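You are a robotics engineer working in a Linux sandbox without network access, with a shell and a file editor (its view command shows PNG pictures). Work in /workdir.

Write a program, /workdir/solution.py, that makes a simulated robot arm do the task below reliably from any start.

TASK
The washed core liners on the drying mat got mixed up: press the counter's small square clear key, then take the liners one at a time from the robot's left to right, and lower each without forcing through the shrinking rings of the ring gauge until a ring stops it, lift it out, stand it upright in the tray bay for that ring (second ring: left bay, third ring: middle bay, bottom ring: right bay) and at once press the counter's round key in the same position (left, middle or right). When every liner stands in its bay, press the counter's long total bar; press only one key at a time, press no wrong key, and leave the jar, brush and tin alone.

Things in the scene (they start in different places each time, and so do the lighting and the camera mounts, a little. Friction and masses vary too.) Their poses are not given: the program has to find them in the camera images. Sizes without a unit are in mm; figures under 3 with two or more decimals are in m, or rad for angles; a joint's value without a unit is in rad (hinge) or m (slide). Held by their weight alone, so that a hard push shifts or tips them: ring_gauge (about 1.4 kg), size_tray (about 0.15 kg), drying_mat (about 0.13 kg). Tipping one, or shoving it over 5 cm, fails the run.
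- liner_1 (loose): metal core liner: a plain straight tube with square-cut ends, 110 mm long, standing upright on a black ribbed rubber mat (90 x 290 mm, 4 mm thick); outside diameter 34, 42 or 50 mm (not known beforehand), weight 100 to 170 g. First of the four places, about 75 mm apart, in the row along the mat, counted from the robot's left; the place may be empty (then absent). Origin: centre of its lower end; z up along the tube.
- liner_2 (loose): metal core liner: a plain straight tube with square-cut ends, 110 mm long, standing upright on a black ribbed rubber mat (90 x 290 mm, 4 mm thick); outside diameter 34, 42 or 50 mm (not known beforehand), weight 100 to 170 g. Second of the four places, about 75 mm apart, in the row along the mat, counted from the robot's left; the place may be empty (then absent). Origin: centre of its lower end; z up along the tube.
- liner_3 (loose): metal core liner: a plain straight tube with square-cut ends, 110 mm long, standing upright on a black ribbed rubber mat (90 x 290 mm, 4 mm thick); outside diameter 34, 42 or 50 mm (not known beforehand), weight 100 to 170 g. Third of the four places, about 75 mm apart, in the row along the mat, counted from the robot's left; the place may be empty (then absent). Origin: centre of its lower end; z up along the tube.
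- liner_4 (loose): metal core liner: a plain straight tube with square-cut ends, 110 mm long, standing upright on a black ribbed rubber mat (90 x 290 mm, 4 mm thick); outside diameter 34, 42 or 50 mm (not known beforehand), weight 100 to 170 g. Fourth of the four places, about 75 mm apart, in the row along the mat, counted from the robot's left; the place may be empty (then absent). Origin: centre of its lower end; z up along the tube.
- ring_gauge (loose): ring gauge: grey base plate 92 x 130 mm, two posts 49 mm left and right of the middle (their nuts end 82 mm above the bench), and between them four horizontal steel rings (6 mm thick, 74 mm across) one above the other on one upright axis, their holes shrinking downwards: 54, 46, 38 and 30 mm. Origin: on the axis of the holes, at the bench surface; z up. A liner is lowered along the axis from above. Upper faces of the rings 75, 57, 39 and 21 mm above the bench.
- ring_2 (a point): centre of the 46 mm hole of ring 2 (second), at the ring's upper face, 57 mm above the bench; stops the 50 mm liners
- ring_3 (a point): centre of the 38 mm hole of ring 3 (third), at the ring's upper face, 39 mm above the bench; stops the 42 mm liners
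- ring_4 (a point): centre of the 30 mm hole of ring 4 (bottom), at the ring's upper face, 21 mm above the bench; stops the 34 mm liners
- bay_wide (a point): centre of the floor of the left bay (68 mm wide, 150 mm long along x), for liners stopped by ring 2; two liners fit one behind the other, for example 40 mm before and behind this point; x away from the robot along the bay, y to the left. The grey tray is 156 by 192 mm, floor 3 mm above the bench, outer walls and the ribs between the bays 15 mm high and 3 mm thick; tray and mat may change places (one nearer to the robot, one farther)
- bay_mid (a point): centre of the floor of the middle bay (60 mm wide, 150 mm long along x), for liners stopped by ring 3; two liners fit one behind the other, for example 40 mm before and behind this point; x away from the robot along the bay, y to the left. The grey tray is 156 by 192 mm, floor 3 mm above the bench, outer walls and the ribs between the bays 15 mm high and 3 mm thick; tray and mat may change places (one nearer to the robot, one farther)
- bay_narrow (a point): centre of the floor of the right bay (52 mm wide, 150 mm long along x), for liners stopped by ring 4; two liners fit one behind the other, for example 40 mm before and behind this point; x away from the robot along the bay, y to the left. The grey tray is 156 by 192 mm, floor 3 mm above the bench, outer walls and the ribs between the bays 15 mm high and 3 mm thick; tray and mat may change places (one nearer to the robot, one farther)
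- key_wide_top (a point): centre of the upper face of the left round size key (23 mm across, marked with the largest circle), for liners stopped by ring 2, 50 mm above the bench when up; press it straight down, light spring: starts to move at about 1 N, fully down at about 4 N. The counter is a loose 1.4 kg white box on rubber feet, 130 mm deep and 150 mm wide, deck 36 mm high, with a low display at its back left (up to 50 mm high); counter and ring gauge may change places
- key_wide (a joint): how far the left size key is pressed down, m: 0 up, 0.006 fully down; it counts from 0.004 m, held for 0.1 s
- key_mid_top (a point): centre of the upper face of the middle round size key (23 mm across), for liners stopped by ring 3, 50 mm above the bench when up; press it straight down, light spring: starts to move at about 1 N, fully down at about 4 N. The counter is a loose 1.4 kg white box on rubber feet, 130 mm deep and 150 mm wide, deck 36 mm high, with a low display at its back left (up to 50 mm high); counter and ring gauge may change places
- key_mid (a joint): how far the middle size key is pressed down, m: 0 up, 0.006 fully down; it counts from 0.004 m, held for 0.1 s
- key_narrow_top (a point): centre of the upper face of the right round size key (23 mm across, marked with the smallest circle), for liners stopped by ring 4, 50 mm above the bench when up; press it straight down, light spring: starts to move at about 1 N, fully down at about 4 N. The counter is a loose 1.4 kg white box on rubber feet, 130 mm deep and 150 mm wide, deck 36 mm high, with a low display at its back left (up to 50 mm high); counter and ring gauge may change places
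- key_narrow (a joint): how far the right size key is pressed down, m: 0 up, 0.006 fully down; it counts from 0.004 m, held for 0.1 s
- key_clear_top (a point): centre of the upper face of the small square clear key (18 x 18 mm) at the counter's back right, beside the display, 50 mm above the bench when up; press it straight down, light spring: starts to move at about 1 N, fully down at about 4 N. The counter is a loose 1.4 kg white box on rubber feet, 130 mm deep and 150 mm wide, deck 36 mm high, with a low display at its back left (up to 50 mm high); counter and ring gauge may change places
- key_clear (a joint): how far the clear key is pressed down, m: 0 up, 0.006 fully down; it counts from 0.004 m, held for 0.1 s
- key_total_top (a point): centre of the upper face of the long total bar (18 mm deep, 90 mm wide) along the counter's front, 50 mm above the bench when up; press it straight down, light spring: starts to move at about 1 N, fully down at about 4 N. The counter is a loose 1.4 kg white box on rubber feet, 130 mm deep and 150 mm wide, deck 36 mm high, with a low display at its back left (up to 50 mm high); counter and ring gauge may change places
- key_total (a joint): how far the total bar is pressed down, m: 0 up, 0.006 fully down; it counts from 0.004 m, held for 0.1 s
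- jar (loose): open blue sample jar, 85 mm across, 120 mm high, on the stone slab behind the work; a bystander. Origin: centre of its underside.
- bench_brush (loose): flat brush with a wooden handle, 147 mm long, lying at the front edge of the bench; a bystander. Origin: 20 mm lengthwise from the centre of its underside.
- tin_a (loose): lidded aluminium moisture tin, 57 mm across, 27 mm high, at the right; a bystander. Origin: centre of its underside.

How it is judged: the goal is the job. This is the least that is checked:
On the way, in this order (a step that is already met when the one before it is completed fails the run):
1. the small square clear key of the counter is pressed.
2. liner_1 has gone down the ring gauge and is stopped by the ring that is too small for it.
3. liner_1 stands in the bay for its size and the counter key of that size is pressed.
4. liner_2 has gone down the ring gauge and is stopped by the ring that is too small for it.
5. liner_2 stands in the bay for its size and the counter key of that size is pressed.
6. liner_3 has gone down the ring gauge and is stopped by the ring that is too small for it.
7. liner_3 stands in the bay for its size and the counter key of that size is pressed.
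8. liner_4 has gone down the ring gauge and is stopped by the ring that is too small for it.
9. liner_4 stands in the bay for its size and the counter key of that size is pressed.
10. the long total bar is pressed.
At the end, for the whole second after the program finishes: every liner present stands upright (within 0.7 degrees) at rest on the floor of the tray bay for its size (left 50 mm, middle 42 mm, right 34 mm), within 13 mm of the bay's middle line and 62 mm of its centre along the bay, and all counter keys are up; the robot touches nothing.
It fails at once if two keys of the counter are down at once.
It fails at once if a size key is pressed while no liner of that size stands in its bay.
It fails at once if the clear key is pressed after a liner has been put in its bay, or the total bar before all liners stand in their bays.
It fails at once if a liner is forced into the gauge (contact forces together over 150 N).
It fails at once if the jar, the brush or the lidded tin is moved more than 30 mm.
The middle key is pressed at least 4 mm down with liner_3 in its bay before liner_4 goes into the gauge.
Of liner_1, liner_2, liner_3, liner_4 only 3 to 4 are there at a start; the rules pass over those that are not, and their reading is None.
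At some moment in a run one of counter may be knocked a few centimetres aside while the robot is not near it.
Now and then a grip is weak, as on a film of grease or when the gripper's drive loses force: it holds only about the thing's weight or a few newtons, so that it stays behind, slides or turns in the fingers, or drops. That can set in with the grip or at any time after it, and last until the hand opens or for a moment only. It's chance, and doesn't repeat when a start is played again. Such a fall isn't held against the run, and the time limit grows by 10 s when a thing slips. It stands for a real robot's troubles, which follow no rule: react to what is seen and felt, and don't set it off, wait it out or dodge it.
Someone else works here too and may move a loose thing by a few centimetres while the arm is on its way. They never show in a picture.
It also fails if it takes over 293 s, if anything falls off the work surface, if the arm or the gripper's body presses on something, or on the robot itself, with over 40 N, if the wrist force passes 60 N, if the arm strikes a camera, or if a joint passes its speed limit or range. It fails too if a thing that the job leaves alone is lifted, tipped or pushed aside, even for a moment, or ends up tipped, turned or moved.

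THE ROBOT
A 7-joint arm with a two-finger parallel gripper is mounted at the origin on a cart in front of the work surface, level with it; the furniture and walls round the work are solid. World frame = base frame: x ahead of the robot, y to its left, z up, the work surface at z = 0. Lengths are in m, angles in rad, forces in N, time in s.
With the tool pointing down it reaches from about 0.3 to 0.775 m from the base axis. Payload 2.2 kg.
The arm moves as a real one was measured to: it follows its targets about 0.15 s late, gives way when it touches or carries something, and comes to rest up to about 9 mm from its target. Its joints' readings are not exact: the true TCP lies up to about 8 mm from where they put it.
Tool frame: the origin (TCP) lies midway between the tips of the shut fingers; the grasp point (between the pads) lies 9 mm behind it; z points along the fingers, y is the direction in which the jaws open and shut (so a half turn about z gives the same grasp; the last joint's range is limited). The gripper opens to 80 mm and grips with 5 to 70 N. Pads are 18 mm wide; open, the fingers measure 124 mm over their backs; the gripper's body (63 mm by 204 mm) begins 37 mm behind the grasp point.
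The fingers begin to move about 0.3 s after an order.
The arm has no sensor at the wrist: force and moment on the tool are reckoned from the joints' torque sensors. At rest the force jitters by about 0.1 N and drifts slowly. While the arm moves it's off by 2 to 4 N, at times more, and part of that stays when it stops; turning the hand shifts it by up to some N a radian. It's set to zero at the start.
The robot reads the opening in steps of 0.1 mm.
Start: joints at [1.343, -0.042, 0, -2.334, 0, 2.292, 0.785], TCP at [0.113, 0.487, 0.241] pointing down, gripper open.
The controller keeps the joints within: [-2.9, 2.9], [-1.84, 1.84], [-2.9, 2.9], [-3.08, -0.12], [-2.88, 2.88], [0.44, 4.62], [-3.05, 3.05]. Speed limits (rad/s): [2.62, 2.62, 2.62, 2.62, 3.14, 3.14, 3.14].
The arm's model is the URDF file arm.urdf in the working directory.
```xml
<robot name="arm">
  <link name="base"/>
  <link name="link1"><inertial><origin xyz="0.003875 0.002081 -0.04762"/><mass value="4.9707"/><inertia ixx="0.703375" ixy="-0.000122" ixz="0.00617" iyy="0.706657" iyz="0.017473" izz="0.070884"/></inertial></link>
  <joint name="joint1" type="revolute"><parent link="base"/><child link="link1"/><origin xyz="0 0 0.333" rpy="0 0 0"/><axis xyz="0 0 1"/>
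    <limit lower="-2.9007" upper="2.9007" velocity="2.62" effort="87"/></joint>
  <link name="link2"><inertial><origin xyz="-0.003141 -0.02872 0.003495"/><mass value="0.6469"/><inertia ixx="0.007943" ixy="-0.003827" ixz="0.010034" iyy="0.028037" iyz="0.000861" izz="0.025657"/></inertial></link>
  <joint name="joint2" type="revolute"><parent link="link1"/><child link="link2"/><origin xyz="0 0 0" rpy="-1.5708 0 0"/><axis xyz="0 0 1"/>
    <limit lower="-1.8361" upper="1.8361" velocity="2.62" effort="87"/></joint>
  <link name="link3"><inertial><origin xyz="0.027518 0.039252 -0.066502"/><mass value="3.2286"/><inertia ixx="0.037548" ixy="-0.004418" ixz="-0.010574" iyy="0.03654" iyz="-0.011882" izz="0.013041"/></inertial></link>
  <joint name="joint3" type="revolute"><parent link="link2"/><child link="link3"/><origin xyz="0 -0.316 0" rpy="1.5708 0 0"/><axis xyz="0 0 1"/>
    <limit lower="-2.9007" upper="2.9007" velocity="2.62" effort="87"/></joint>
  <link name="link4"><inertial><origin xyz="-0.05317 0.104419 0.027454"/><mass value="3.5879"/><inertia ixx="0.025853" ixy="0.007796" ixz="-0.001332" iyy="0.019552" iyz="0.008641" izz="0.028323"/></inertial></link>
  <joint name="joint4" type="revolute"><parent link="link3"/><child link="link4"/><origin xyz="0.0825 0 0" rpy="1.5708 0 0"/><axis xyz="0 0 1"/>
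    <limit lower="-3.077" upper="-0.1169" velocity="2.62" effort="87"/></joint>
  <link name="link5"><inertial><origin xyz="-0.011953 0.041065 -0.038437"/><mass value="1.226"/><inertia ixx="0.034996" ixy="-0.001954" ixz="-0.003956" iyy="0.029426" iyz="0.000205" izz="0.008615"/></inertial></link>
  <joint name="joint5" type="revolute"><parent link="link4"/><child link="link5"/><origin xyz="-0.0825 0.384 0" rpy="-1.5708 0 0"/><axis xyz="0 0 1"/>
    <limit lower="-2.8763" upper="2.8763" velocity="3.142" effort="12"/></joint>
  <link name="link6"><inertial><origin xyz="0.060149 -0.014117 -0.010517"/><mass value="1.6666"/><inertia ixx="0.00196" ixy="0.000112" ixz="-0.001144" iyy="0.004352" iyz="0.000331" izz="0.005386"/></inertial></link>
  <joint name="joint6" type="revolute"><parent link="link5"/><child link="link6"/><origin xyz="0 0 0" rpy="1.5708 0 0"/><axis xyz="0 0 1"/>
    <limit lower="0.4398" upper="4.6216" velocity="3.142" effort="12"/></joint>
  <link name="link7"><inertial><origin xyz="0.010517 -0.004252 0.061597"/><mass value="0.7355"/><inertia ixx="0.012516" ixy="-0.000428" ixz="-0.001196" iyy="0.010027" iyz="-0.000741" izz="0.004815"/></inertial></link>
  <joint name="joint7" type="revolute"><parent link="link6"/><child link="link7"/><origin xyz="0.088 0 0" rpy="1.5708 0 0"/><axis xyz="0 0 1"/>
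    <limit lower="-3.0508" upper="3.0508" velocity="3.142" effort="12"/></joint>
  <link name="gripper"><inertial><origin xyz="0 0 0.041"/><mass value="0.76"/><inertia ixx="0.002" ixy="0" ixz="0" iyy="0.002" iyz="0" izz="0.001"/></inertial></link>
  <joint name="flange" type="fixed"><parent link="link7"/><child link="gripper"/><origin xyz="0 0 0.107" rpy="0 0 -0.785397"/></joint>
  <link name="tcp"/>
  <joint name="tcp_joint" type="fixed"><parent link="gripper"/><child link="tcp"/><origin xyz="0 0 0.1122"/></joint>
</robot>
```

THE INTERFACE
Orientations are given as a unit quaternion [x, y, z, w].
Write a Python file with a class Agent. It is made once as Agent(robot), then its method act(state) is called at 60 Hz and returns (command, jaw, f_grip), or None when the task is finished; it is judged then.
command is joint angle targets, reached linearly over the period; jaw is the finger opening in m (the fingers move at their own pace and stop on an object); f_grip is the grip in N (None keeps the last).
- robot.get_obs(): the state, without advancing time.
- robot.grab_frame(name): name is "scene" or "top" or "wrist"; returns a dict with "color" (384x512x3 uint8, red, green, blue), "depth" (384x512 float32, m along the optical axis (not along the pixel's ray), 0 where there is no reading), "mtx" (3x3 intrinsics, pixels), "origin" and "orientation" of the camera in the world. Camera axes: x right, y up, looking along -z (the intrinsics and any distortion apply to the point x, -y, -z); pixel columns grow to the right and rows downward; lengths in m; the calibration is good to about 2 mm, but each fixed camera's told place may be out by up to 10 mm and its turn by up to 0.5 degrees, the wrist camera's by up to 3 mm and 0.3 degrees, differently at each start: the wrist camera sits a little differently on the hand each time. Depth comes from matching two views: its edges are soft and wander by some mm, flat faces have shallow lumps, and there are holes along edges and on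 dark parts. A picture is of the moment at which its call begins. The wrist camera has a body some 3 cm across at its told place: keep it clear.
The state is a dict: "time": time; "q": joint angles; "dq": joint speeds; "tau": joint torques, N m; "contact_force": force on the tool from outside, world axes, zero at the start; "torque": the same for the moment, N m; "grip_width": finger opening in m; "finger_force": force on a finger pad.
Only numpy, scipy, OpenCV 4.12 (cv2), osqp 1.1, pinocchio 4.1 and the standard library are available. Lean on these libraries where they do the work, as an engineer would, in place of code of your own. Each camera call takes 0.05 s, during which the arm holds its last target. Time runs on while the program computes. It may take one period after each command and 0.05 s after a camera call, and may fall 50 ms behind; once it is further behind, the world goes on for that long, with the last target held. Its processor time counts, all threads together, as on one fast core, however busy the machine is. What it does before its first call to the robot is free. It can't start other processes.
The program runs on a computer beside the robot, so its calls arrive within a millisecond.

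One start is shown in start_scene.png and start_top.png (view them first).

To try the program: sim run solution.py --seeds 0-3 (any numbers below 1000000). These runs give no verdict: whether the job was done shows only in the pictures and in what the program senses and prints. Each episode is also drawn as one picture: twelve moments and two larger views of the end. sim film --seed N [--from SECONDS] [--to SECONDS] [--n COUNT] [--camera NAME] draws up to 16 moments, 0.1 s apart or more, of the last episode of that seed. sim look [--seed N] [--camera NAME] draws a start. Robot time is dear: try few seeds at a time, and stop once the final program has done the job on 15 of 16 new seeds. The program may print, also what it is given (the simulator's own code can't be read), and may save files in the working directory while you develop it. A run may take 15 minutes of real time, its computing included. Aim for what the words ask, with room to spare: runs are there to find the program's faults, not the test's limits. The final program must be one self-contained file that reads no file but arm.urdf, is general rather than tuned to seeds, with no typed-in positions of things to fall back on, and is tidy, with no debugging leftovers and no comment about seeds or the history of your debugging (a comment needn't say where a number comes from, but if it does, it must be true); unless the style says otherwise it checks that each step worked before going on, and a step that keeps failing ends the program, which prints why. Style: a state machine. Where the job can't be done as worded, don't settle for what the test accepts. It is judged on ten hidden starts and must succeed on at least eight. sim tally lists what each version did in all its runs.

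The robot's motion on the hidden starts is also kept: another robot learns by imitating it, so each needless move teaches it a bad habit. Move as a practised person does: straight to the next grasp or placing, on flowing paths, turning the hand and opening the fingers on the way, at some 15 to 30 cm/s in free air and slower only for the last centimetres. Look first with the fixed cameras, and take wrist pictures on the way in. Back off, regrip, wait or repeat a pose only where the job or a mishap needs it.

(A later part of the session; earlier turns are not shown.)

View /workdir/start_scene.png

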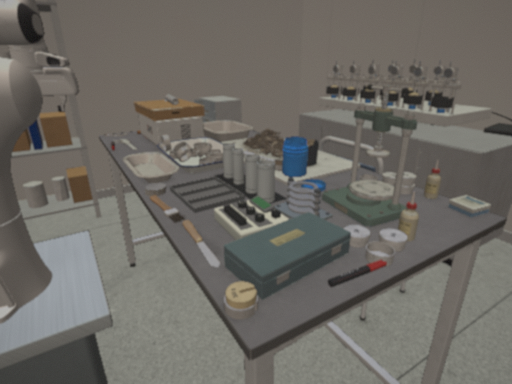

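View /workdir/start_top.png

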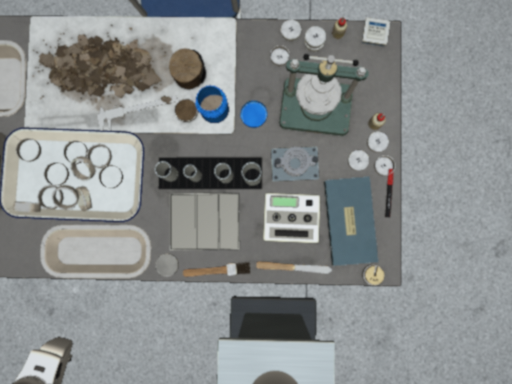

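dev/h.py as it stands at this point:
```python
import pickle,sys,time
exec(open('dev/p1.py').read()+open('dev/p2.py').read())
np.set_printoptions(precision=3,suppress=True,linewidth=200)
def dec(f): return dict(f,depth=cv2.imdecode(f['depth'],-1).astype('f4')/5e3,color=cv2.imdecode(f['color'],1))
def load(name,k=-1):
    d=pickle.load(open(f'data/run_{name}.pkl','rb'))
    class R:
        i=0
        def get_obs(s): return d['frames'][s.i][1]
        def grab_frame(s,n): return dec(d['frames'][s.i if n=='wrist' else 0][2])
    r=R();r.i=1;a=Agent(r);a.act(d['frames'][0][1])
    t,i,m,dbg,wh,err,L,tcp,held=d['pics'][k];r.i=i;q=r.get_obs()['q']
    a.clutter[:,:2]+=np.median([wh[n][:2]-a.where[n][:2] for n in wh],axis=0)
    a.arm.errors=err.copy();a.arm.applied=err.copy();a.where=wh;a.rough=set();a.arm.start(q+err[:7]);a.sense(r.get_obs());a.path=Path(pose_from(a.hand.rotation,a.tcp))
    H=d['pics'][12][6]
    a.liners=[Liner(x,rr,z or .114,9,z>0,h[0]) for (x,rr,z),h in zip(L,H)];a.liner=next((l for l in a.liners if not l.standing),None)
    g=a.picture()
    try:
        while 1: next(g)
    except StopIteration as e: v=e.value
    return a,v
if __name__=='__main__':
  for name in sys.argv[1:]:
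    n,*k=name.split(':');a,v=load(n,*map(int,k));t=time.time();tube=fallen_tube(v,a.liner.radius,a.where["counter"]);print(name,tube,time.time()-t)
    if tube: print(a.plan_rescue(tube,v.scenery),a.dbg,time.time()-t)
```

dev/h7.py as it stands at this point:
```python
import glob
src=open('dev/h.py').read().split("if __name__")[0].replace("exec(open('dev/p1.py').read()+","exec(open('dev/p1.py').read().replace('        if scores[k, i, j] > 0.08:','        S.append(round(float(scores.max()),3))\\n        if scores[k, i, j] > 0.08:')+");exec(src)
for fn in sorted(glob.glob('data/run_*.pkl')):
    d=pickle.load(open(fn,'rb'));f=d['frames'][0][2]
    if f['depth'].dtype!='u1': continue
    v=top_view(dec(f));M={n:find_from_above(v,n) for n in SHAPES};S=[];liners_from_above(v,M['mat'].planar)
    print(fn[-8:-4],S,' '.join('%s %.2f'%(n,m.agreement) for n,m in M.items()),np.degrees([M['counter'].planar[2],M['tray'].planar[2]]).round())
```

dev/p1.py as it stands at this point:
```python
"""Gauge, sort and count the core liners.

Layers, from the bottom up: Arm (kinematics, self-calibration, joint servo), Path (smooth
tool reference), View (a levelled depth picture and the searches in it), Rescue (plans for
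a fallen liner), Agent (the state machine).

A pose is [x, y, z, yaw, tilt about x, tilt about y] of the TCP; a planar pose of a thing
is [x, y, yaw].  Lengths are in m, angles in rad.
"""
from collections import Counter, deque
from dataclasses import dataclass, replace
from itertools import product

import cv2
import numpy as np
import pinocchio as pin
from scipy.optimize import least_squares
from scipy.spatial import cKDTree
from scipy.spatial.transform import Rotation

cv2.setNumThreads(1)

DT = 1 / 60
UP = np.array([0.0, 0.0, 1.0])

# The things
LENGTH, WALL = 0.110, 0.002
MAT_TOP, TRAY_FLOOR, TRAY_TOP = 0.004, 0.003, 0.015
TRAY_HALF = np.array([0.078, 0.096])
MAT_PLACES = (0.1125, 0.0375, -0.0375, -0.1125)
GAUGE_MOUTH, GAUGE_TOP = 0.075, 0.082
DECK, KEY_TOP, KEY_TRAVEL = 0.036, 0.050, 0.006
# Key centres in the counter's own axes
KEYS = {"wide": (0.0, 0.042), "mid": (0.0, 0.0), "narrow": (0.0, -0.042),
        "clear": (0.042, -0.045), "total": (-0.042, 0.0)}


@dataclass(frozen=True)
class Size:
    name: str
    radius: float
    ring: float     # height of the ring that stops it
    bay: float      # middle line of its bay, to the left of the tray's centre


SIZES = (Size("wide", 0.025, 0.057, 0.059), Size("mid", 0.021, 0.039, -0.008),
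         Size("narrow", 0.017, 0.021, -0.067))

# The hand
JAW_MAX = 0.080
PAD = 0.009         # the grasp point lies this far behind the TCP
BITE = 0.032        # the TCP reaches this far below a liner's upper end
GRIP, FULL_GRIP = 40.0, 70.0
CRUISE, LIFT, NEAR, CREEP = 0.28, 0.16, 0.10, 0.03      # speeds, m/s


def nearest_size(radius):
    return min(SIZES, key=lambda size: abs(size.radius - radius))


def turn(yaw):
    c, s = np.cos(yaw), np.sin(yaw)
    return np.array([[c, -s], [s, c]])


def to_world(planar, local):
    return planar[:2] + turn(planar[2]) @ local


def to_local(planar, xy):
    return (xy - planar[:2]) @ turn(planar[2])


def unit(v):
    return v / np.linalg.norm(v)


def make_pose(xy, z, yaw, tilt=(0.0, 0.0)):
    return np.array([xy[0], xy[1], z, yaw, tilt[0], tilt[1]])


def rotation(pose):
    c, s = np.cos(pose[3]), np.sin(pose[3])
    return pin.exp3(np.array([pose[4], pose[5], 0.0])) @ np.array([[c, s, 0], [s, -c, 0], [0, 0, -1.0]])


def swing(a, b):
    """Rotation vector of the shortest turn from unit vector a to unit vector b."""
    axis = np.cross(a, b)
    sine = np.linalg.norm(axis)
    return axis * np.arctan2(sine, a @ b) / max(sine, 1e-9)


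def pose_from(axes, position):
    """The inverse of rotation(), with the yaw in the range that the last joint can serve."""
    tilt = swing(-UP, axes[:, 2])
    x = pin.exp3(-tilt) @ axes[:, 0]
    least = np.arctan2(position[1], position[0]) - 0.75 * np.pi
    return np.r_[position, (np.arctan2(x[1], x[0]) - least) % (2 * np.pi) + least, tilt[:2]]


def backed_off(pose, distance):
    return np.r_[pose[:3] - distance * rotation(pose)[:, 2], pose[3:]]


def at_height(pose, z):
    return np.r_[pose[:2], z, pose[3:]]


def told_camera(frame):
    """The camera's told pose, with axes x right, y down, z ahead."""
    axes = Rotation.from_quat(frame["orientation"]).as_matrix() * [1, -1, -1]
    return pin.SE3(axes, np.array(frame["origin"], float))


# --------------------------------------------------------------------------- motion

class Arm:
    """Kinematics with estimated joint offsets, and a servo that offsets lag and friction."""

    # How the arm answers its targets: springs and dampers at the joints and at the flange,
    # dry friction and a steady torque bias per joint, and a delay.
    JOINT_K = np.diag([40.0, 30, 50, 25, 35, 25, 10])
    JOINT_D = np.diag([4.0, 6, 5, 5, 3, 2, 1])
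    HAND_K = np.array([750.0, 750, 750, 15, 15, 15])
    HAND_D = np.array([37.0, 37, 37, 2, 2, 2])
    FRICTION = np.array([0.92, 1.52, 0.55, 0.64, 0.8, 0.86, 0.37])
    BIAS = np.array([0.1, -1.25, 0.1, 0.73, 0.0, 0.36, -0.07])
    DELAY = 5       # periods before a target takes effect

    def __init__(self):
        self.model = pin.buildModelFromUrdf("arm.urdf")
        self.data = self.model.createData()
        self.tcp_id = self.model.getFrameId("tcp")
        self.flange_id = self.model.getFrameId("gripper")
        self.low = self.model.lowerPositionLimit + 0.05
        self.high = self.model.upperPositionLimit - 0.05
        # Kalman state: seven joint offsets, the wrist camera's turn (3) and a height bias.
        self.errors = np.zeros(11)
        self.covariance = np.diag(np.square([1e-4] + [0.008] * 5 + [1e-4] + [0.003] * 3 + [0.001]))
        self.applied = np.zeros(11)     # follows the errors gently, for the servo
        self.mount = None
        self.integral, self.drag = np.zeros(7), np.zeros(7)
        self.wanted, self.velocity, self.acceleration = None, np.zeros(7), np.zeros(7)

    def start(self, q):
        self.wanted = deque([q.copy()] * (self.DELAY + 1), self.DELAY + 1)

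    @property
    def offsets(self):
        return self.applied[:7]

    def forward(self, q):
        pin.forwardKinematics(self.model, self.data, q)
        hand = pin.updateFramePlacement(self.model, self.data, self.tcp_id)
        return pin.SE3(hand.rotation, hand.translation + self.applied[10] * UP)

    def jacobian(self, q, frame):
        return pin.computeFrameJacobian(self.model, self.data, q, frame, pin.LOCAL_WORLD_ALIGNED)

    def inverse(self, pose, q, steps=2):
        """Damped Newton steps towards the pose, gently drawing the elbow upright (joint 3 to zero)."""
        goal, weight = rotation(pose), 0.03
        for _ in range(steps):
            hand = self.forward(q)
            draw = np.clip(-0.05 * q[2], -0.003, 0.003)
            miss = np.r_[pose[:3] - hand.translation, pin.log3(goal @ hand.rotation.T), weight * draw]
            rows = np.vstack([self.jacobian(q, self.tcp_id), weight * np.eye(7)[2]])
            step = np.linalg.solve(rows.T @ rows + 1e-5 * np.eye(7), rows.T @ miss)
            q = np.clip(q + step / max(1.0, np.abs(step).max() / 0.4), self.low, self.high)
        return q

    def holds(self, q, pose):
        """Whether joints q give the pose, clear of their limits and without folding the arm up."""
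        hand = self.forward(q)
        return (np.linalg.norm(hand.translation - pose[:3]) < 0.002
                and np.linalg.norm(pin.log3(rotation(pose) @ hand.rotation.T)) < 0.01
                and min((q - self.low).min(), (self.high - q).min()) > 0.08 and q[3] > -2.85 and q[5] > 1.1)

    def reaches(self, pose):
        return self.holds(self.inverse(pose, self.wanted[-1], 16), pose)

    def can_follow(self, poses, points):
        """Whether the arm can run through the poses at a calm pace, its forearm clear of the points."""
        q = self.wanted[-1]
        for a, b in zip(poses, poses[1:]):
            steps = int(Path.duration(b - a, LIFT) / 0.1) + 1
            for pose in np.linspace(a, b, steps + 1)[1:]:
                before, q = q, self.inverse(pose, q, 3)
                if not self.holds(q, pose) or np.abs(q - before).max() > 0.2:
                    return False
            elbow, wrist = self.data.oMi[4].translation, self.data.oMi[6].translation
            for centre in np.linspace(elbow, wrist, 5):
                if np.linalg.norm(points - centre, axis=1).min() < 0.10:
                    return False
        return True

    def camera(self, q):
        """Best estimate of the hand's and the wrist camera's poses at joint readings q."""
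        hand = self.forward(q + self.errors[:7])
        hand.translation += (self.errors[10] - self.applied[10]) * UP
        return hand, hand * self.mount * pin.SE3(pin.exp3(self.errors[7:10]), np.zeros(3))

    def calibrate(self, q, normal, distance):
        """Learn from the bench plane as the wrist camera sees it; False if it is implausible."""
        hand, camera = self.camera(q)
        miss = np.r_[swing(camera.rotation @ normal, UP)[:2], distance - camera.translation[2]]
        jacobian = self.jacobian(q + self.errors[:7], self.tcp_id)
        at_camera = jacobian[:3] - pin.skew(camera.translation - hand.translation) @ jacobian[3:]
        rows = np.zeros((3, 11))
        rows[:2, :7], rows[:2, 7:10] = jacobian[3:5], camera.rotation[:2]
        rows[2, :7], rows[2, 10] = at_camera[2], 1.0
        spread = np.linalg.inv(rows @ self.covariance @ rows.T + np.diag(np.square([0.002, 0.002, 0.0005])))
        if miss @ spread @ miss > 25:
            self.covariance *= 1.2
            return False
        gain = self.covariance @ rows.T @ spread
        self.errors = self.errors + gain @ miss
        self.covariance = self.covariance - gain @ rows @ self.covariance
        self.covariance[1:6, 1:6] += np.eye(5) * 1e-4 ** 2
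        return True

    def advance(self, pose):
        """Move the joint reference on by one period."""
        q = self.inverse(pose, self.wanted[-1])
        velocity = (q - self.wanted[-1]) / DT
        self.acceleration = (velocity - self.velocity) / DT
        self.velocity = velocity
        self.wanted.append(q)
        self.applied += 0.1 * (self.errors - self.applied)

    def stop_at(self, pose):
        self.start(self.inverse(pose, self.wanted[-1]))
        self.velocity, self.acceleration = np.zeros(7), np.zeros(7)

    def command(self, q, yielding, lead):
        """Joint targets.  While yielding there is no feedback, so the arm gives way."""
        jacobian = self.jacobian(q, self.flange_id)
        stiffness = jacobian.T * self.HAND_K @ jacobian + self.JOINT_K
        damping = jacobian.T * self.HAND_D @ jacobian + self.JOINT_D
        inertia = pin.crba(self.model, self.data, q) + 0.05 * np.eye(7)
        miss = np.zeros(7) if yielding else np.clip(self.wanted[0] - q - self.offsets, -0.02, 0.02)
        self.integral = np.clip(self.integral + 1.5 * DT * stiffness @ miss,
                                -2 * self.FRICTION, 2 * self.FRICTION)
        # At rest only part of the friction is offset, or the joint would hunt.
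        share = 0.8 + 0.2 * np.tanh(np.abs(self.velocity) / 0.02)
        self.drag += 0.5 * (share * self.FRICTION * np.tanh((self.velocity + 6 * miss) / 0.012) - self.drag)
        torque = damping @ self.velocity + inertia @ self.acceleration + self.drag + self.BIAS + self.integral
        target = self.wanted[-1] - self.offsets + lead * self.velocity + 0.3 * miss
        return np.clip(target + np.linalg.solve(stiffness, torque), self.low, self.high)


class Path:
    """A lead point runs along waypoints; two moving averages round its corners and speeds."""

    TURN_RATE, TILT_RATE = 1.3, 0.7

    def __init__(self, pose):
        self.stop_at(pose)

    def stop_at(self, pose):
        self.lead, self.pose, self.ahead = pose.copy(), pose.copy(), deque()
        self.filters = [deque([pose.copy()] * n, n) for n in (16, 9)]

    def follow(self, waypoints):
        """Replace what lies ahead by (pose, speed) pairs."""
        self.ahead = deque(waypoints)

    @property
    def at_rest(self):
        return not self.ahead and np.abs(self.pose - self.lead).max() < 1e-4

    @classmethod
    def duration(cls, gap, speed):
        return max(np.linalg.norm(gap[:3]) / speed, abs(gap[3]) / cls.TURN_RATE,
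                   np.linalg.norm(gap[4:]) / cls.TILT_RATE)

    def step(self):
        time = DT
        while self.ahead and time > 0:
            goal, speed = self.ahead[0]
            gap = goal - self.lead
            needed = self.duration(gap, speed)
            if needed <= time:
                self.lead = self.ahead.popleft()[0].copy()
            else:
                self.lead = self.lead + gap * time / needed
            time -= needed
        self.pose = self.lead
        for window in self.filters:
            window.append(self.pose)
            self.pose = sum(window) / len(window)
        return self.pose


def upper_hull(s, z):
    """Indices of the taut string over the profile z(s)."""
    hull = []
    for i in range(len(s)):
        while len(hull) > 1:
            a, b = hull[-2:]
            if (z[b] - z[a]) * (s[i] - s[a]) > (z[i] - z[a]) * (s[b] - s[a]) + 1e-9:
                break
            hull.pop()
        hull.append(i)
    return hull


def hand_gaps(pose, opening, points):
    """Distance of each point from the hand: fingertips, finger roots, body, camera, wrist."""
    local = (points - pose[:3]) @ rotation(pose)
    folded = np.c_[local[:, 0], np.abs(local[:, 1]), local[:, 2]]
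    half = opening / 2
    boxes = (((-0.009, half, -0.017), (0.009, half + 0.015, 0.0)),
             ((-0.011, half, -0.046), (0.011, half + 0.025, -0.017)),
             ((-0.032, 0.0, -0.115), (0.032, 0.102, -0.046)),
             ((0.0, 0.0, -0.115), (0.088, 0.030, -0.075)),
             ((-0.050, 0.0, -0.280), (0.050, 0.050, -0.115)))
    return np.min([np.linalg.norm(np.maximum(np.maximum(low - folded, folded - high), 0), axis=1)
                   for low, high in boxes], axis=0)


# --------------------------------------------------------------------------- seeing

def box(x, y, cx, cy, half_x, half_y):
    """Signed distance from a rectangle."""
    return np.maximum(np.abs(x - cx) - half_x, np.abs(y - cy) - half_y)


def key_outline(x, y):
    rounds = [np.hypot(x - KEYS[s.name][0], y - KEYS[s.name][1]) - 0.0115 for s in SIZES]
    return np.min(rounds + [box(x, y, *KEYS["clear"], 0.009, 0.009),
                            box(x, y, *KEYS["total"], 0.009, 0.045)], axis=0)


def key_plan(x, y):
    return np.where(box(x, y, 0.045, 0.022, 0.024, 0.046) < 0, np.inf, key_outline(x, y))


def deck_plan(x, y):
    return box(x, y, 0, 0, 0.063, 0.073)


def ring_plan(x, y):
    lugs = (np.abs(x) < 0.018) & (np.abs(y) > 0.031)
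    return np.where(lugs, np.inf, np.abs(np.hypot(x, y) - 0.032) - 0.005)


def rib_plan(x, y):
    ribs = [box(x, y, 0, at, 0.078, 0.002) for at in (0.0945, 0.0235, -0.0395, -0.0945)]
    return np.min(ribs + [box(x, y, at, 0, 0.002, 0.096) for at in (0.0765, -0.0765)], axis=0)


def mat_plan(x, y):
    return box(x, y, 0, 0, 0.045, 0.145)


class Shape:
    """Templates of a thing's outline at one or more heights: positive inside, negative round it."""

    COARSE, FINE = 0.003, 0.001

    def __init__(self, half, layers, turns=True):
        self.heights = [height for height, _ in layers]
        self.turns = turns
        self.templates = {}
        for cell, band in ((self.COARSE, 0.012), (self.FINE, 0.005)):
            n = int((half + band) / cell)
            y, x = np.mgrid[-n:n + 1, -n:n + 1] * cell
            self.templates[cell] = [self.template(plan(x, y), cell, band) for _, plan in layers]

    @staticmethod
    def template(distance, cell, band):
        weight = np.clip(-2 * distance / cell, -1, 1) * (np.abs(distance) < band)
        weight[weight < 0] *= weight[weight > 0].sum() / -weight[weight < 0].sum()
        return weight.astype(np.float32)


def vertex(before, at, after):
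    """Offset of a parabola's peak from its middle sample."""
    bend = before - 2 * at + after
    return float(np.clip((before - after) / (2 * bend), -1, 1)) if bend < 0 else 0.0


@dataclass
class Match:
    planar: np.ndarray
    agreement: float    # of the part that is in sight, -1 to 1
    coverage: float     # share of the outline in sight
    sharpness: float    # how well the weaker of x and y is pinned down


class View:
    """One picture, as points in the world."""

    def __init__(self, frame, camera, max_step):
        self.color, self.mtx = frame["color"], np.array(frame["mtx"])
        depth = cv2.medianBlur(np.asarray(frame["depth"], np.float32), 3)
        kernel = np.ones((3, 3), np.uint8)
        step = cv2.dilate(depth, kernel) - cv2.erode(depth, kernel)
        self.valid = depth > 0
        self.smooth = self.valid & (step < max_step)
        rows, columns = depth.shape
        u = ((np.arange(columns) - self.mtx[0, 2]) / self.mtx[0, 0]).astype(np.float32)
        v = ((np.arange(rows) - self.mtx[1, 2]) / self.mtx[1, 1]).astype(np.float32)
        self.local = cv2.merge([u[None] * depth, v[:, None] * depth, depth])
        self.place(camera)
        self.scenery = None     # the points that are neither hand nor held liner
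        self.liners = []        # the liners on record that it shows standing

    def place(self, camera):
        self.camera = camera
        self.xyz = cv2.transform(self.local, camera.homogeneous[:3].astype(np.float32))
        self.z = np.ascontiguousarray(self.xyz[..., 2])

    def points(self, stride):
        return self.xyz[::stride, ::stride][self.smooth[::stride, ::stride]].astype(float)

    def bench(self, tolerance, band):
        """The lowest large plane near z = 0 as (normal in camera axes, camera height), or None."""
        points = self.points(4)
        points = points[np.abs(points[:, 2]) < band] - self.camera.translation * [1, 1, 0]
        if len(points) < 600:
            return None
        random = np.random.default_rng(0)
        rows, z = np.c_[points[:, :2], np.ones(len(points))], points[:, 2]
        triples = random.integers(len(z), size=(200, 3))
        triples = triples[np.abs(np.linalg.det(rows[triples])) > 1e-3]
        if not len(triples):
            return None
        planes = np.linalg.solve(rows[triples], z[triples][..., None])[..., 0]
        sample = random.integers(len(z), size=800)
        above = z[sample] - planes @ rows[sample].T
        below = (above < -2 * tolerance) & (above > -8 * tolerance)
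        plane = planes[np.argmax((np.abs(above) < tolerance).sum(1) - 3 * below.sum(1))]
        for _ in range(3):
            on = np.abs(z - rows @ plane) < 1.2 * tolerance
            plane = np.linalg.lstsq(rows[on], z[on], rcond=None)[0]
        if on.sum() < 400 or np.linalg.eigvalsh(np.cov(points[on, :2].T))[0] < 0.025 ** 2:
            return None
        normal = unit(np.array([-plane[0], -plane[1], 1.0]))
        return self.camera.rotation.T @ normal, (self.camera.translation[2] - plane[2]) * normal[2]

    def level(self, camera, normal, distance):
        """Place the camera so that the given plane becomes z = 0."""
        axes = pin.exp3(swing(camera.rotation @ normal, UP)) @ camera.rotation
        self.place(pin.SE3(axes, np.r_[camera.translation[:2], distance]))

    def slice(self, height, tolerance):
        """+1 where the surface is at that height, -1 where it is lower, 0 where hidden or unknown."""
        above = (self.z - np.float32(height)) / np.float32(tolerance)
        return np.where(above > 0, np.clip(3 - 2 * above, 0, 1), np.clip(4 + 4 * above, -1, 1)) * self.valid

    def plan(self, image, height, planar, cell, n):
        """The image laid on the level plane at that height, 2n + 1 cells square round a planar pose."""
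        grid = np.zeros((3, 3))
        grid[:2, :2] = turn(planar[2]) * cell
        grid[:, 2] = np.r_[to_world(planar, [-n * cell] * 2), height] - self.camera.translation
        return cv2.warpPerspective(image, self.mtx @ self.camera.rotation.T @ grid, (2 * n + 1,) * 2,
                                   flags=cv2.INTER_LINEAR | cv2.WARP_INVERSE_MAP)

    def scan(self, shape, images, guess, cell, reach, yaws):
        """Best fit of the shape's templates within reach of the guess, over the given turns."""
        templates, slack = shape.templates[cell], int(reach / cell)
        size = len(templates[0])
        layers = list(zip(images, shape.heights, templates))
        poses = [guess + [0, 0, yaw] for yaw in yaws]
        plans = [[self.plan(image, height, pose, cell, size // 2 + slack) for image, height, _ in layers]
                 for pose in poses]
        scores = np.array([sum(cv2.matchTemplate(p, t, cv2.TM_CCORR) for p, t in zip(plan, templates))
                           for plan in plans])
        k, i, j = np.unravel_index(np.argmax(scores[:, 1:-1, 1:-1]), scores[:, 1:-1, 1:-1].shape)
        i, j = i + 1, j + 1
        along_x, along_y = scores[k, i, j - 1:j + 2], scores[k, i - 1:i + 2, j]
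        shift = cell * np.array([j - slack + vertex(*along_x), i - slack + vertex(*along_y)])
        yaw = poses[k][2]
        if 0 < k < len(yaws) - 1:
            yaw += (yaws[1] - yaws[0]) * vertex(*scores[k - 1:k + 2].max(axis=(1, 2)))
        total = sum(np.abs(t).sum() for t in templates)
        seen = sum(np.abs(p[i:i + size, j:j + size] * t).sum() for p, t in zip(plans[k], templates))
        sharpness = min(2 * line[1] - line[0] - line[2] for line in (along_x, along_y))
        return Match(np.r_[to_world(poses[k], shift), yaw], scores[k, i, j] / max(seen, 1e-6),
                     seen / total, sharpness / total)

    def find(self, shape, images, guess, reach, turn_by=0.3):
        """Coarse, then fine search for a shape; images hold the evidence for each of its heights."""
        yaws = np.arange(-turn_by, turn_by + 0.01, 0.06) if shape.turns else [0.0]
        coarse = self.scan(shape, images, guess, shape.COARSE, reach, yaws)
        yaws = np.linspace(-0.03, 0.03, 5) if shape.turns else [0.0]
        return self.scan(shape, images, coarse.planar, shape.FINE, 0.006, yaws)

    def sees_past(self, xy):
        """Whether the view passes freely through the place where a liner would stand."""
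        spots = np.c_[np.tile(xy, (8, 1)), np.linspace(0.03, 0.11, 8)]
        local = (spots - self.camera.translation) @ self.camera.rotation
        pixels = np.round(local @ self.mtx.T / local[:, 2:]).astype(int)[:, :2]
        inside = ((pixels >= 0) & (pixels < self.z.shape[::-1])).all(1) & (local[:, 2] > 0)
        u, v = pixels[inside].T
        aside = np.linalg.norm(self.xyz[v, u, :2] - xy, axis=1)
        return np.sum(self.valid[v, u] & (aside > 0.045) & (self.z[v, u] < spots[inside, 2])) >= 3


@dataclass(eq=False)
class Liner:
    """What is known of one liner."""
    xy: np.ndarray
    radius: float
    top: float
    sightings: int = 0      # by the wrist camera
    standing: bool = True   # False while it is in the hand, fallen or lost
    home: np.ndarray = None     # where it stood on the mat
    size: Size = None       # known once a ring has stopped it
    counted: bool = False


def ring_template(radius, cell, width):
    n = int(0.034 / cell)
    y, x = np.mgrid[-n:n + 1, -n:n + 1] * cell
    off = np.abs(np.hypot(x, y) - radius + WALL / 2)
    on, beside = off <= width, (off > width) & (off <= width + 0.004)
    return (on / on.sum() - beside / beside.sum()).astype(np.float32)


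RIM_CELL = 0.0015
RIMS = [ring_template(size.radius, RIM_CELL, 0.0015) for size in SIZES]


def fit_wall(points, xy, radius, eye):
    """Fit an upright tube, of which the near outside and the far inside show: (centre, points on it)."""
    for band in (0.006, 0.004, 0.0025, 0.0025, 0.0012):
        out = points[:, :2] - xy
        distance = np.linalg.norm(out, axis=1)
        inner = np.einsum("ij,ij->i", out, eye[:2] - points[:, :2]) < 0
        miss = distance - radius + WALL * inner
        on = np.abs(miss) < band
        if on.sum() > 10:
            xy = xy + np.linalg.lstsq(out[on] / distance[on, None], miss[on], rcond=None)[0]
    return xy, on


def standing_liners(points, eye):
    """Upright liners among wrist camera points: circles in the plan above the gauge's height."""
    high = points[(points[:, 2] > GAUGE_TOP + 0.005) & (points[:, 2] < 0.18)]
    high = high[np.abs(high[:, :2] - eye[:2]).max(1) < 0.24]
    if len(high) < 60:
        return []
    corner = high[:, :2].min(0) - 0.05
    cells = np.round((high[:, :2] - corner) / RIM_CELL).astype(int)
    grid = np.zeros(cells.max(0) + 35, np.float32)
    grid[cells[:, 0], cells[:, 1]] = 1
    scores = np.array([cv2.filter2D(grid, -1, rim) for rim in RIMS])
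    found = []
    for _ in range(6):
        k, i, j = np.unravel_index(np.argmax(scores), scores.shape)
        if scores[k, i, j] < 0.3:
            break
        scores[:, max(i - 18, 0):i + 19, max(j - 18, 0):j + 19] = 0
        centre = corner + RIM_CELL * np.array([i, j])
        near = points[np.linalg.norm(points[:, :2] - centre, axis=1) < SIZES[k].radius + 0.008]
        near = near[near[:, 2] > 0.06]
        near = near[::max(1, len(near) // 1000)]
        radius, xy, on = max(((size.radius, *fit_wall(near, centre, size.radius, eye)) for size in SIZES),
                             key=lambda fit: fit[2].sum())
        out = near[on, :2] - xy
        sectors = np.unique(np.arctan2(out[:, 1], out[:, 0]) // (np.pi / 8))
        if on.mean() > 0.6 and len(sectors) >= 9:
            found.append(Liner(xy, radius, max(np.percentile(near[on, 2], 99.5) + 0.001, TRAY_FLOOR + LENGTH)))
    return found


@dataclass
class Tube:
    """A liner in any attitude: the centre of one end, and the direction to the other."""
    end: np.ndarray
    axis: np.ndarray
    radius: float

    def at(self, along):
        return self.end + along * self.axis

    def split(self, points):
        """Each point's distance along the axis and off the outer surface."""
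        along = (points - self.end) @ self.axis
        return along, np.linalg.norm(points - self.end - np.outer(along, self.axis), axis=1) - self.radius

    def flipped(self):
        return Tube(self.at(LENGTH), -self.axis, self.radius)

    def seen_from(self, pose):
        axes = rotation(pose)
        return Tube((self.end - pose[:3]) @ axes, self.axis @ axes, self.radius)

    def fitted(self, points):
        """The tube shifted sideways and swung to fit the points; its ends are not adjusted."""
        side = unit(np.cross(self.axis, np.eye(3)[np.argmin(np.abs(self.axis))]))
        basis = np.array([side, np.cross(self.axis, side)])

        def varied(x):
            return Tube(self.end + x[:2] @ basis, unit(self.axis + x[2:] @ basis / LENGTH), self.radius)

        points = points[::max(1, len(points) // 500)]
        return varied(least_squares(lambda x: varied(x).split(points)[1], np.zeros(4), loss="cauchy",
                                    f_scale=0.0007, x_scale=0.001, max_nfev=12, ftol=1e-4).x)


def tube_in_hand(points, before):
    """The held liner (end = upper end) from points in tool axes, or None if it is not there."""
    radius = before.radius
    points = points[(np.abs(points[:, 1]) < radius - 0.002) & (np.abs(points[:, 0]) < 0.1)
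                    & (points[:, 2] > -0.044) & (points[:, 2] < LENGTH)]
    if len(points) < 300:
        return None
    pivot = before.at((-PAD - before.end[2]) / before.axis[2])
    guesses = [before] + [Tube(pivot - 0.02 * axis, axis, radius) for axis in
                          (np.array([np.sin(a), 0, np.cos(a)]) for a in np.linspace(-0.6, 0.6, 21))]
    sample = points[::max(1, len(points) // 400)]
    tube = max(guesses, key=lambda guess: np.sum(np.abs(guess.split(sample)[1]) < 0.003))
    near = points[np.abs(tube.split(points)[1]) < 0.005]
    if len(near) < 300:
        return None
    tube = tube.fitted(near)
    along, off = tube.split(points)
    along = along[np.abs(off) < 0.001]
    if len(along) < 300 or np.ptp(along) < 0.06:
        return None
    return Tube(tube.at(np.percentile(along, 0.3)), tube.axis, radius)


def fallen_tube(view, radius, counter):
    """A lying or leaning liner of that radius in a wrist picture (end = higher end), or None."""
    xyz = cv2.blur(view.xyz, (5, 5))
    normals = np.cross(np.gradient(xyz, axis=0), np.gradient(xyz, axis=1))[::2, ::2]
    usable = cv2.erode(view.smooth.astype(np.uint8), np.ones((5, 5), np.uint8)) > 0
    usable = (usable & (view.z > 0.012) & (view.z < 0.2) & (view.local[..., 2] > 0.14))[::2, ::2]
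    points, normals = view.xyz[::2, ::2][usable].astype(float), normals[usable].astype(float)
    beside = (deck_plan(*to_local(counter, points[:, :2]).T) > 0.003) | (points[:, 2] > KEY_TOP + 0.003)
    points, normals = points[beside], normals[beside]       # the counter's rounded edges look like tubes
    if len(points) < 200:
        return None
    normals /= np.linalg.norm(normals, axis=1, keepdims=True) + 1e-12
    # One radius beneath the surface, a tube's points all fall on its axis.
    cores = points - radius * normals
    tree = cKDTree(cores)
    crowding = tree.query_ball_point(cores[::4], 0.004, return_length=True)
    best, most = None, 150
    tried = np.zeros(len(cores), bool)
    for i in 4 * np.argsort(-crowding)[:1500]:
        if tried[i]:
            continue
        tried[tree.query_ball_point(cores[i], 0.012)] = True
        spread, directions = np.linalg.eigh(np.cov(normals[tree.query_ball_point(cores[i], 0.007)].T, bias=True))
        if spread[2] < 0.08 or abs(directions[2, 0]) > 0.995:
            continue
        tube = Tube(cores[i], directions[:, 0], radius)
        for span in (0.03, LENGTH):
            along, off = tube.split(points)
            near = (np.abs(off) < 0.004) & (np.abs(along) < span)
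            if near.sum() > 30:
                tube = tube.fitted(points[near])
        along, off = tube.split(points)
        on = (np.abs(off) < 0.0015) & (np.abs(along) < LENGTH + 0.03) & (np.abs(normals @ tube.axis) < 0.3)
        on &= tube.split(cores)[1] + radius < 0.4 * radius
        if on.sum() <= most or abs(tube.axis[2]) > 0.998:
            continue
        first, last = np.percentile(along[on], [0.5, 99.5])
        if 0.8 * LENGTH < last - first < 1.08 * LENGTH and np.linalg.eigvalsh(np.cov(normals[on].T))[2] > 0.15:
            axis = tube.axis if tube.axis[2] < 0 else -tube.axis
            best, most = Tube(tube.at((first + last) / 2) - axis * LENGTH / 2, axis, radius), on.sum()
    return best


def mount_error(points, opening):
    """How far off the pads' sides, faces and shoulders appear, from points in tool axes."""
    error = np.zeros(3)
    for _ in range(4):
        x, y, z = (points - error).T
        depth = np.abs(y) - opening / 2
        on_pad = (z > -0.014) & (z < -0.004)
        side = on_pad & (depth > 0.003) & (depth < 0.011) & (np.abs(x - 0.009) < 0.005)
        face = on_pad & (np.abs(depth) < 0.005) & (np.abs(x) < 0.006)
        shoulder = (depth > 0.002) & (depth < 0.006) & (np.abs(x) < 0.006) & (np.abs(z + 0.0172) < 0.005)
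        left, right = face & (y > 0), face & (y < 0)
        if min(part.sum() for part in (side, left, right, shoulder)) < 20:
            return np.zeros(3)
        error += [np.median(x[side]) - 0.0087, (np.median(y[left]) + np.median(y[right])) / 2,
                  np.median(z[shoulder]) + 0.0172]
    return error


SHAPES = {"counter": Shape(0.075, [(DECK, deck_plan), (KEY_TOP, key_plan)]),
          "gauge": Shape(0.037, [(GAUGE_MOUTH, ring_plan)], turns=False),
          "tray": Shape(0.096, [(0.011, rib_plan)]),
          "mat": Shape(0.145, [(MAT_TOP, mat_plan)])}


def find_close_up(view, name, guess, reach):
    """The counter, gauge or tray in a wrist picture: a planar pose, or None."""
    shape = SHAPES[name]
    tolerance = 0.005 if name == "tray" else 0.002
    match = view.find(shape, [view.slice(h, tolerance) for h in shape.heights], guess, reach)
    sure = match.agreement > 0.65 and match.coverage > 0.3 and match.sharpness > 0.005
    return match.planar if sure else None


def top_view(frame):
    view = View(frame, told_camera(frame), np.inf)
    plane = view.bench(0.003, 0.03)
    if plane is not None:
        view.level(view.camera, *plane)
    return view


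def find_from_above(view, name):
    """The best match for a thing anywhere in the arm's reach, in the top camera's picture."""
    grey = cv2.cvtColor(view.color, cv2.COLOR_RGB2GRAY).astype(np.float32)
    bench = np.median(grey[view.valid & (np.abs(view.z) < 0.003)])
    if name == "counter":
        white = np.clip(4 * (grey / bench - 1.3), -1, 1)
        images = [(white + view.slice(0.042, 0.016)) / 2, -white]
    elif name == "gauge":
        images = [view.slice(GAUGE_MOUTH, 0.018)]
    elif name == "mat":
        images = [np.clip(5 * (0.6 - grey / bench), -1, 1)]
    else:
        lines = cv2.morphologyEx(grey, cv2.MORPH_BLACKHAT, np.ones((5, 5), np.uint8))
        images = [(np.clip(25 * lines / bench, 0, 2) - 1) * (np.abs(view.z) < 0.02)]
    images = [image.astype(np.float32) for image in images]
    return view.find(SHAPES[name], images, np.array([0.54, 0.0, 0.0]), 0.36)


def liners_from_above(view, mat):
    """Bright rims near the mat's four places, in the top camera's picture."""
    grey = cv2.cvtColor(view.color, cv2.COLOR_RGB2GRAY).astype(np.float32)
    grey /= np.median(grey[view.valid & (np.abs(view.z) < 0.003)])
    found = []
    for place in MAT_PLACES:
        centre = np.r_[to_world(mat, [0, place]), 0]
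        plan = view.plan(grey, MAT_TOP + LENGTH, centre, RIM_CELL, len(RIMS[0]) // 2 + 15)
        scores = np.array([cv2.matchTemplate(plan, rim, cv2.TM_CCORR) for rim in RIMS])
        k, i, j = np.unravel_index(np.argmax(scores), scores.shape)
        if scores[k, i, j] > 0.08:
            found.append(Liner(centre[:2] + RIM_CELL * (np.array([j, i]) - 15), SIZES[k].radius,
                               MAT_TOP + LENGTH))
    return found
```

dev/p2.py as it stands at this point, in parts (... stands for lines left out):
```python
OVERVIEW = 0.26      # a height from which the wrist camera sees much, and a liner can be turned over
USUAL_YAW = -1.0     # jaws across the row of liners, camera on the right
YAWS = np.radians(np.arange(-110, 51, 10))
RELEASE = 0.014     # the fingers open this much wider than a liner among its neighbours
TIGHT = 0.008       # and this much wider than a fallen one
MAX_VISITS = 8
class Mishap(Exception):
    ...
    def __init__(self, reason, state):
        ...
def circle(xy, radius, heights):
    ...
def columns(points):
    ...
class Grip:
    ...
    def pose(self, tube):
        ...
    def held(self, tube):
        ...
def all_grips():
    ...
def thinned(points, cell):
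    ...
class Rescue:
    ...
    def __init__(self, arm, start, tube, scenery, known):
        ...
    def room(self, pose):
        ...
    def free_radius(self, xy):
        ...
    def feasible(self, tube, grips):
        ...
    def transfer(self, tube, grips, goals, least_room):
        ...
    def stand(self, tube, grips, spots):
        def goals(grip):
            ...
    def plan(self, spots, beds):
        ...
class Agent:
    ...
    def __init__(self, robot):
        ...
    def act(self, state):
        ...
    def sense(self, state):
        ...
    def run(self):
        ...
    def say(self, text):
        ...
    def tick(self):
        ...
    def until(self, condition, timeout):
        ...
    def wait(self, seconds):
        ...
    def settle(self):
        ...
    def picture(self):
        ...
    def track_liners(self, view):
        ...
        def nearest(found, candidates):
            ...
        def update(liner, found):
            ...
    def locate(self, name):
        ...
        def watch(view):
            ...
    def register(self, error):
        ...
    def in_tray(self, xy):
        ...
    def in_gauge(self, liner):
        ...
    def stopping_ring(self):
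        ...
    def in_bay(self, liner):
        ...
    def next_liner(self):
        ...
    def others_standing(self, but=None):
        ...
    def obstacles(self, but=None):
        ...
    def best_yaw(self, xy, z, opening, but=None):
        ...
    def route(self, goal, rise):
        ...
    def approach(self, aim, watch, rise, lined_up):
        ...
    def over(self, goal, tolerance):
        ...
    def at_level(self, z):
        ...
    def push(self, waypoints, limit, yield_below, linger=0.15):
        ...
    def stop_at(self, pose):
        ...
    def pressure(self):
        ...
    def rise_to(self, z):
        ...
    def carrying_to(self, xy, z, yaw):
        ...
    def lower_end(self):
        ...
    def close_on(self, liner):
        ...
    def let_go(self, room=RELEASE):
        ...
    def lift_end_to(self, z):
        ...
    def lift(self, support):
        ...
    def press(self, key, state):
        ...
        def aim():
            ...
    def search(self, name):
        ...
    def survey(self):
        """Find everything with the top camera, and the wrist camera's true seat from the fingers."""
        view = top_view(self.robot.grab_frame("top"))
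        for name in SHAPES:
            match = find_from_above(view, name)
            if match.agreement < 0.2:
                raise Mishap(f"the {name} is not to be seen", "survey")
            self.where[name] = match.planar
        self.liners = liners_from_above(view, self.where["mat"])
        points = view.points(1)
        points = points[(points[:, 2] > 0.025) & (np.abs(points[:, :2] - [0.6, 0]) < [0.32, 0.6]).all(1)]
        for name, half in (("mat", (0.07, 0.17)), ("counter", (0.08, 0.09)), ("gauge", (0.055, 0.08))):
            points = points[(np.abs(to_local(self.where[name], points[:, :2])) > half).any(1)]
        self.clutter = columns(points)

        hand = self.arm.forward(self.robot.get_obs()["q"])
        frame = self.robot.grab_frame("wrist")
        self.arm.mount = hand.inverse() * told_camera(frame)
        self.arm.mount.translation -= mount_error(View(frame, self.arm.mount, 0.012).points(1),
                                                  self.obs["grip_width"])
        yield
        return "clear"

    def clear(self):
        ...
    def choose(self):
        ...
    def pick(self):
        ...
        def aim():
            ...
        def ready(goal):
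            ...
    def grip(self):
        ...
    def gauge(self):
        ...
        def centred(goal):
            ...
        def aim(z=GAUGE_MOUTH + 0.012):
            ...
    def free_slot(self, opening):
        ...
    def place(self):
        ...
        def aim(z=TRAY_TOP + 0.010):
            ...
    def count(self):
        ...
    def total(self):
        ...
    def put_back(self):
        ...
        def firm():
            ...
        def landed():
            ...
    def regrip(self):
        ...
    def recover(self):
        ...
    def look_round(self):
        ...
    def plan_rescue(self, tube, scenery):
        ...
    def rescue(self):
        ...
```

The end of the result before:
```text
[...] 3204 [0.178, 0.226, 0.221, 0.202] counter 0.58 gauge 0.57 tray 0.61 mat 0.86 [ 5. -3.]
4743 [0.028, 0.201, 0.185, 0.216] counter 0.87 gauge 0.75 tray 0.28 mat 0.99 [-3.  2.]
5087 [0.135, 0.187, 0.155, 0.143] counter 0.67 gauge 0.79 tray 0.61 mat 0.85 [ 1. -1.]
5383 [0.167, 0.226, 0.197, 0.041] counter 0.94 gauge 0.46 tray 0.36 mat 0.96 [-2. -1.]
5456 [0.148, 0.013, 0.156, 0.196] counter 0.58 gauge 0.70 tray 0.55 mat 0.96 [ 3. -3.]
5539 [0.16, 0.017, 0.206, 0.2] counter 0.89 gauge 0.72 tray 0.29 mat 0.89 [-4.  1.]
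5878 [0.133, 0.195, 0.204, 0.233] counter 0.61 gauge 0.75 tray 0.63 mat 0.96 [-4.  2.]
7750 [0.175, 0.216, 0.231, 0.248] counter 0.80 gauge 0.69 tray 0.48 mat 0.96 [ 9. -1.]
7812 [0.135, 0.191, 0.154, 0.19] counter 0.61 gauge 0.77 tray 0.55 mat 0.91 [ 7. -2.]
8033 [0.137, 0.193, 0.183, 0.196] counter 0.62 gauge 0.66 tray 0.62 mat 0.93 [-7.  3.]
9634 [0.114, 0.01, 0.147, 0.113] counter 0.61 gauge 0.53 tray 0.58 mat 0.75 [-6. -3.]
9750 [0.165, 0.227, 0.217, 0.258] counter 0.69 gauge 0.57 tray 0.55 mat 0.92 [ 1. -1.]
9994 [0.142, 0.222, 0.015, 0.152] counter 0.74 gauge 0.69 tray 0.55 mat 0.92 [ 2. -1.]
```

```bash
cd /workdir; sed -i 's/scores\[k, i, j\] > 0.08/scores[k, i, j] > 0.07/' dev/p1.py; sed -i 's/match.agreement < 0.2:/match.agreement < 0.1:/' dev/p2.py
cat > dev/h8.py <<'E'
import glob
src=open('dev/h.py').read().split("if __name__")[0];exec(src)
for fn in sorted(glob.glob('data/run_*.pkl')):
    d=pickle.load(open(fn,'rb'));f=d['frames'][0][2];v=top_view(dec(f));of=v.find;out=''
    for n in ('tray','gauge','counter'):
        keep={}
        def fnd(shape,images,guess,reach): keep['i']=images;return of(shape,images,guess,reach)
        v.find=fnd;m=find_from_above(v,n);sh=SHAPES[n];T=sh.templates[.003];k=len(T[0])//2
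        sc=np.max([sum(cv2.matchTemplate(v.plan(im,h,np.array([.54,0,y]),.003,k+120),t,cv2.TM_CCORR) for im,h,t in zip(keep['i'],sh.heights,T)) for y in np.arange(-.3,.31,.06)],0)
        i,j=np.unravel_index(sc.argmax(),sc.shape);b=sc.max();sc[max(i-12,0):i+13,max(j-12,0):j+13]=0;out+=' %s %.2f'%(n,sc.max()/b)
    print(fn[-8:-4],out)
E
python dev/h8.py
```

```text
0738  tray 0.63 gauge 0.39 counter 0.47
1394  tray 0.66 gauge 0.91 counter 0.46
1503  tray 0.75 gauge 0.46 counter 0.50
2338  tray 0.62 gauge 0.45 counter 0.49
2597  tray 0.63 gauge 0.72 counter 0.46
2675  tray 0.70 gauge 0.49 counter 0.48
3204  tray 0.56 gauge 0.93 counter 0.48
4743  tray 0.77 gauge 0.38 counter 0.48
5087  tray 0.65 gauge 0.91 counter 0.46
5383  tray 0.64 gauge 0.95 counter 0.48
5456  tray 0.61 gauge 0.44 counter 0.57
5539  tray 0.81 gauge 0.93 counter 0.46
5878  tray 0.57 gauge 0.42 counter 0.51
7750  tray 0.57 gauge 0.97 counter 0.47
7812  tray 0.66 gauge 0.41 counter 0.50
8033  tray 0.49 gauge 0.75 counter 0.48
9634  tray 0.54 gauge 0.75 counter 0.48
9750  tray 0.63 gauge 0.59 counter 0.47
9994  tray 0.60 gauge 0.98 counter 0.47
```

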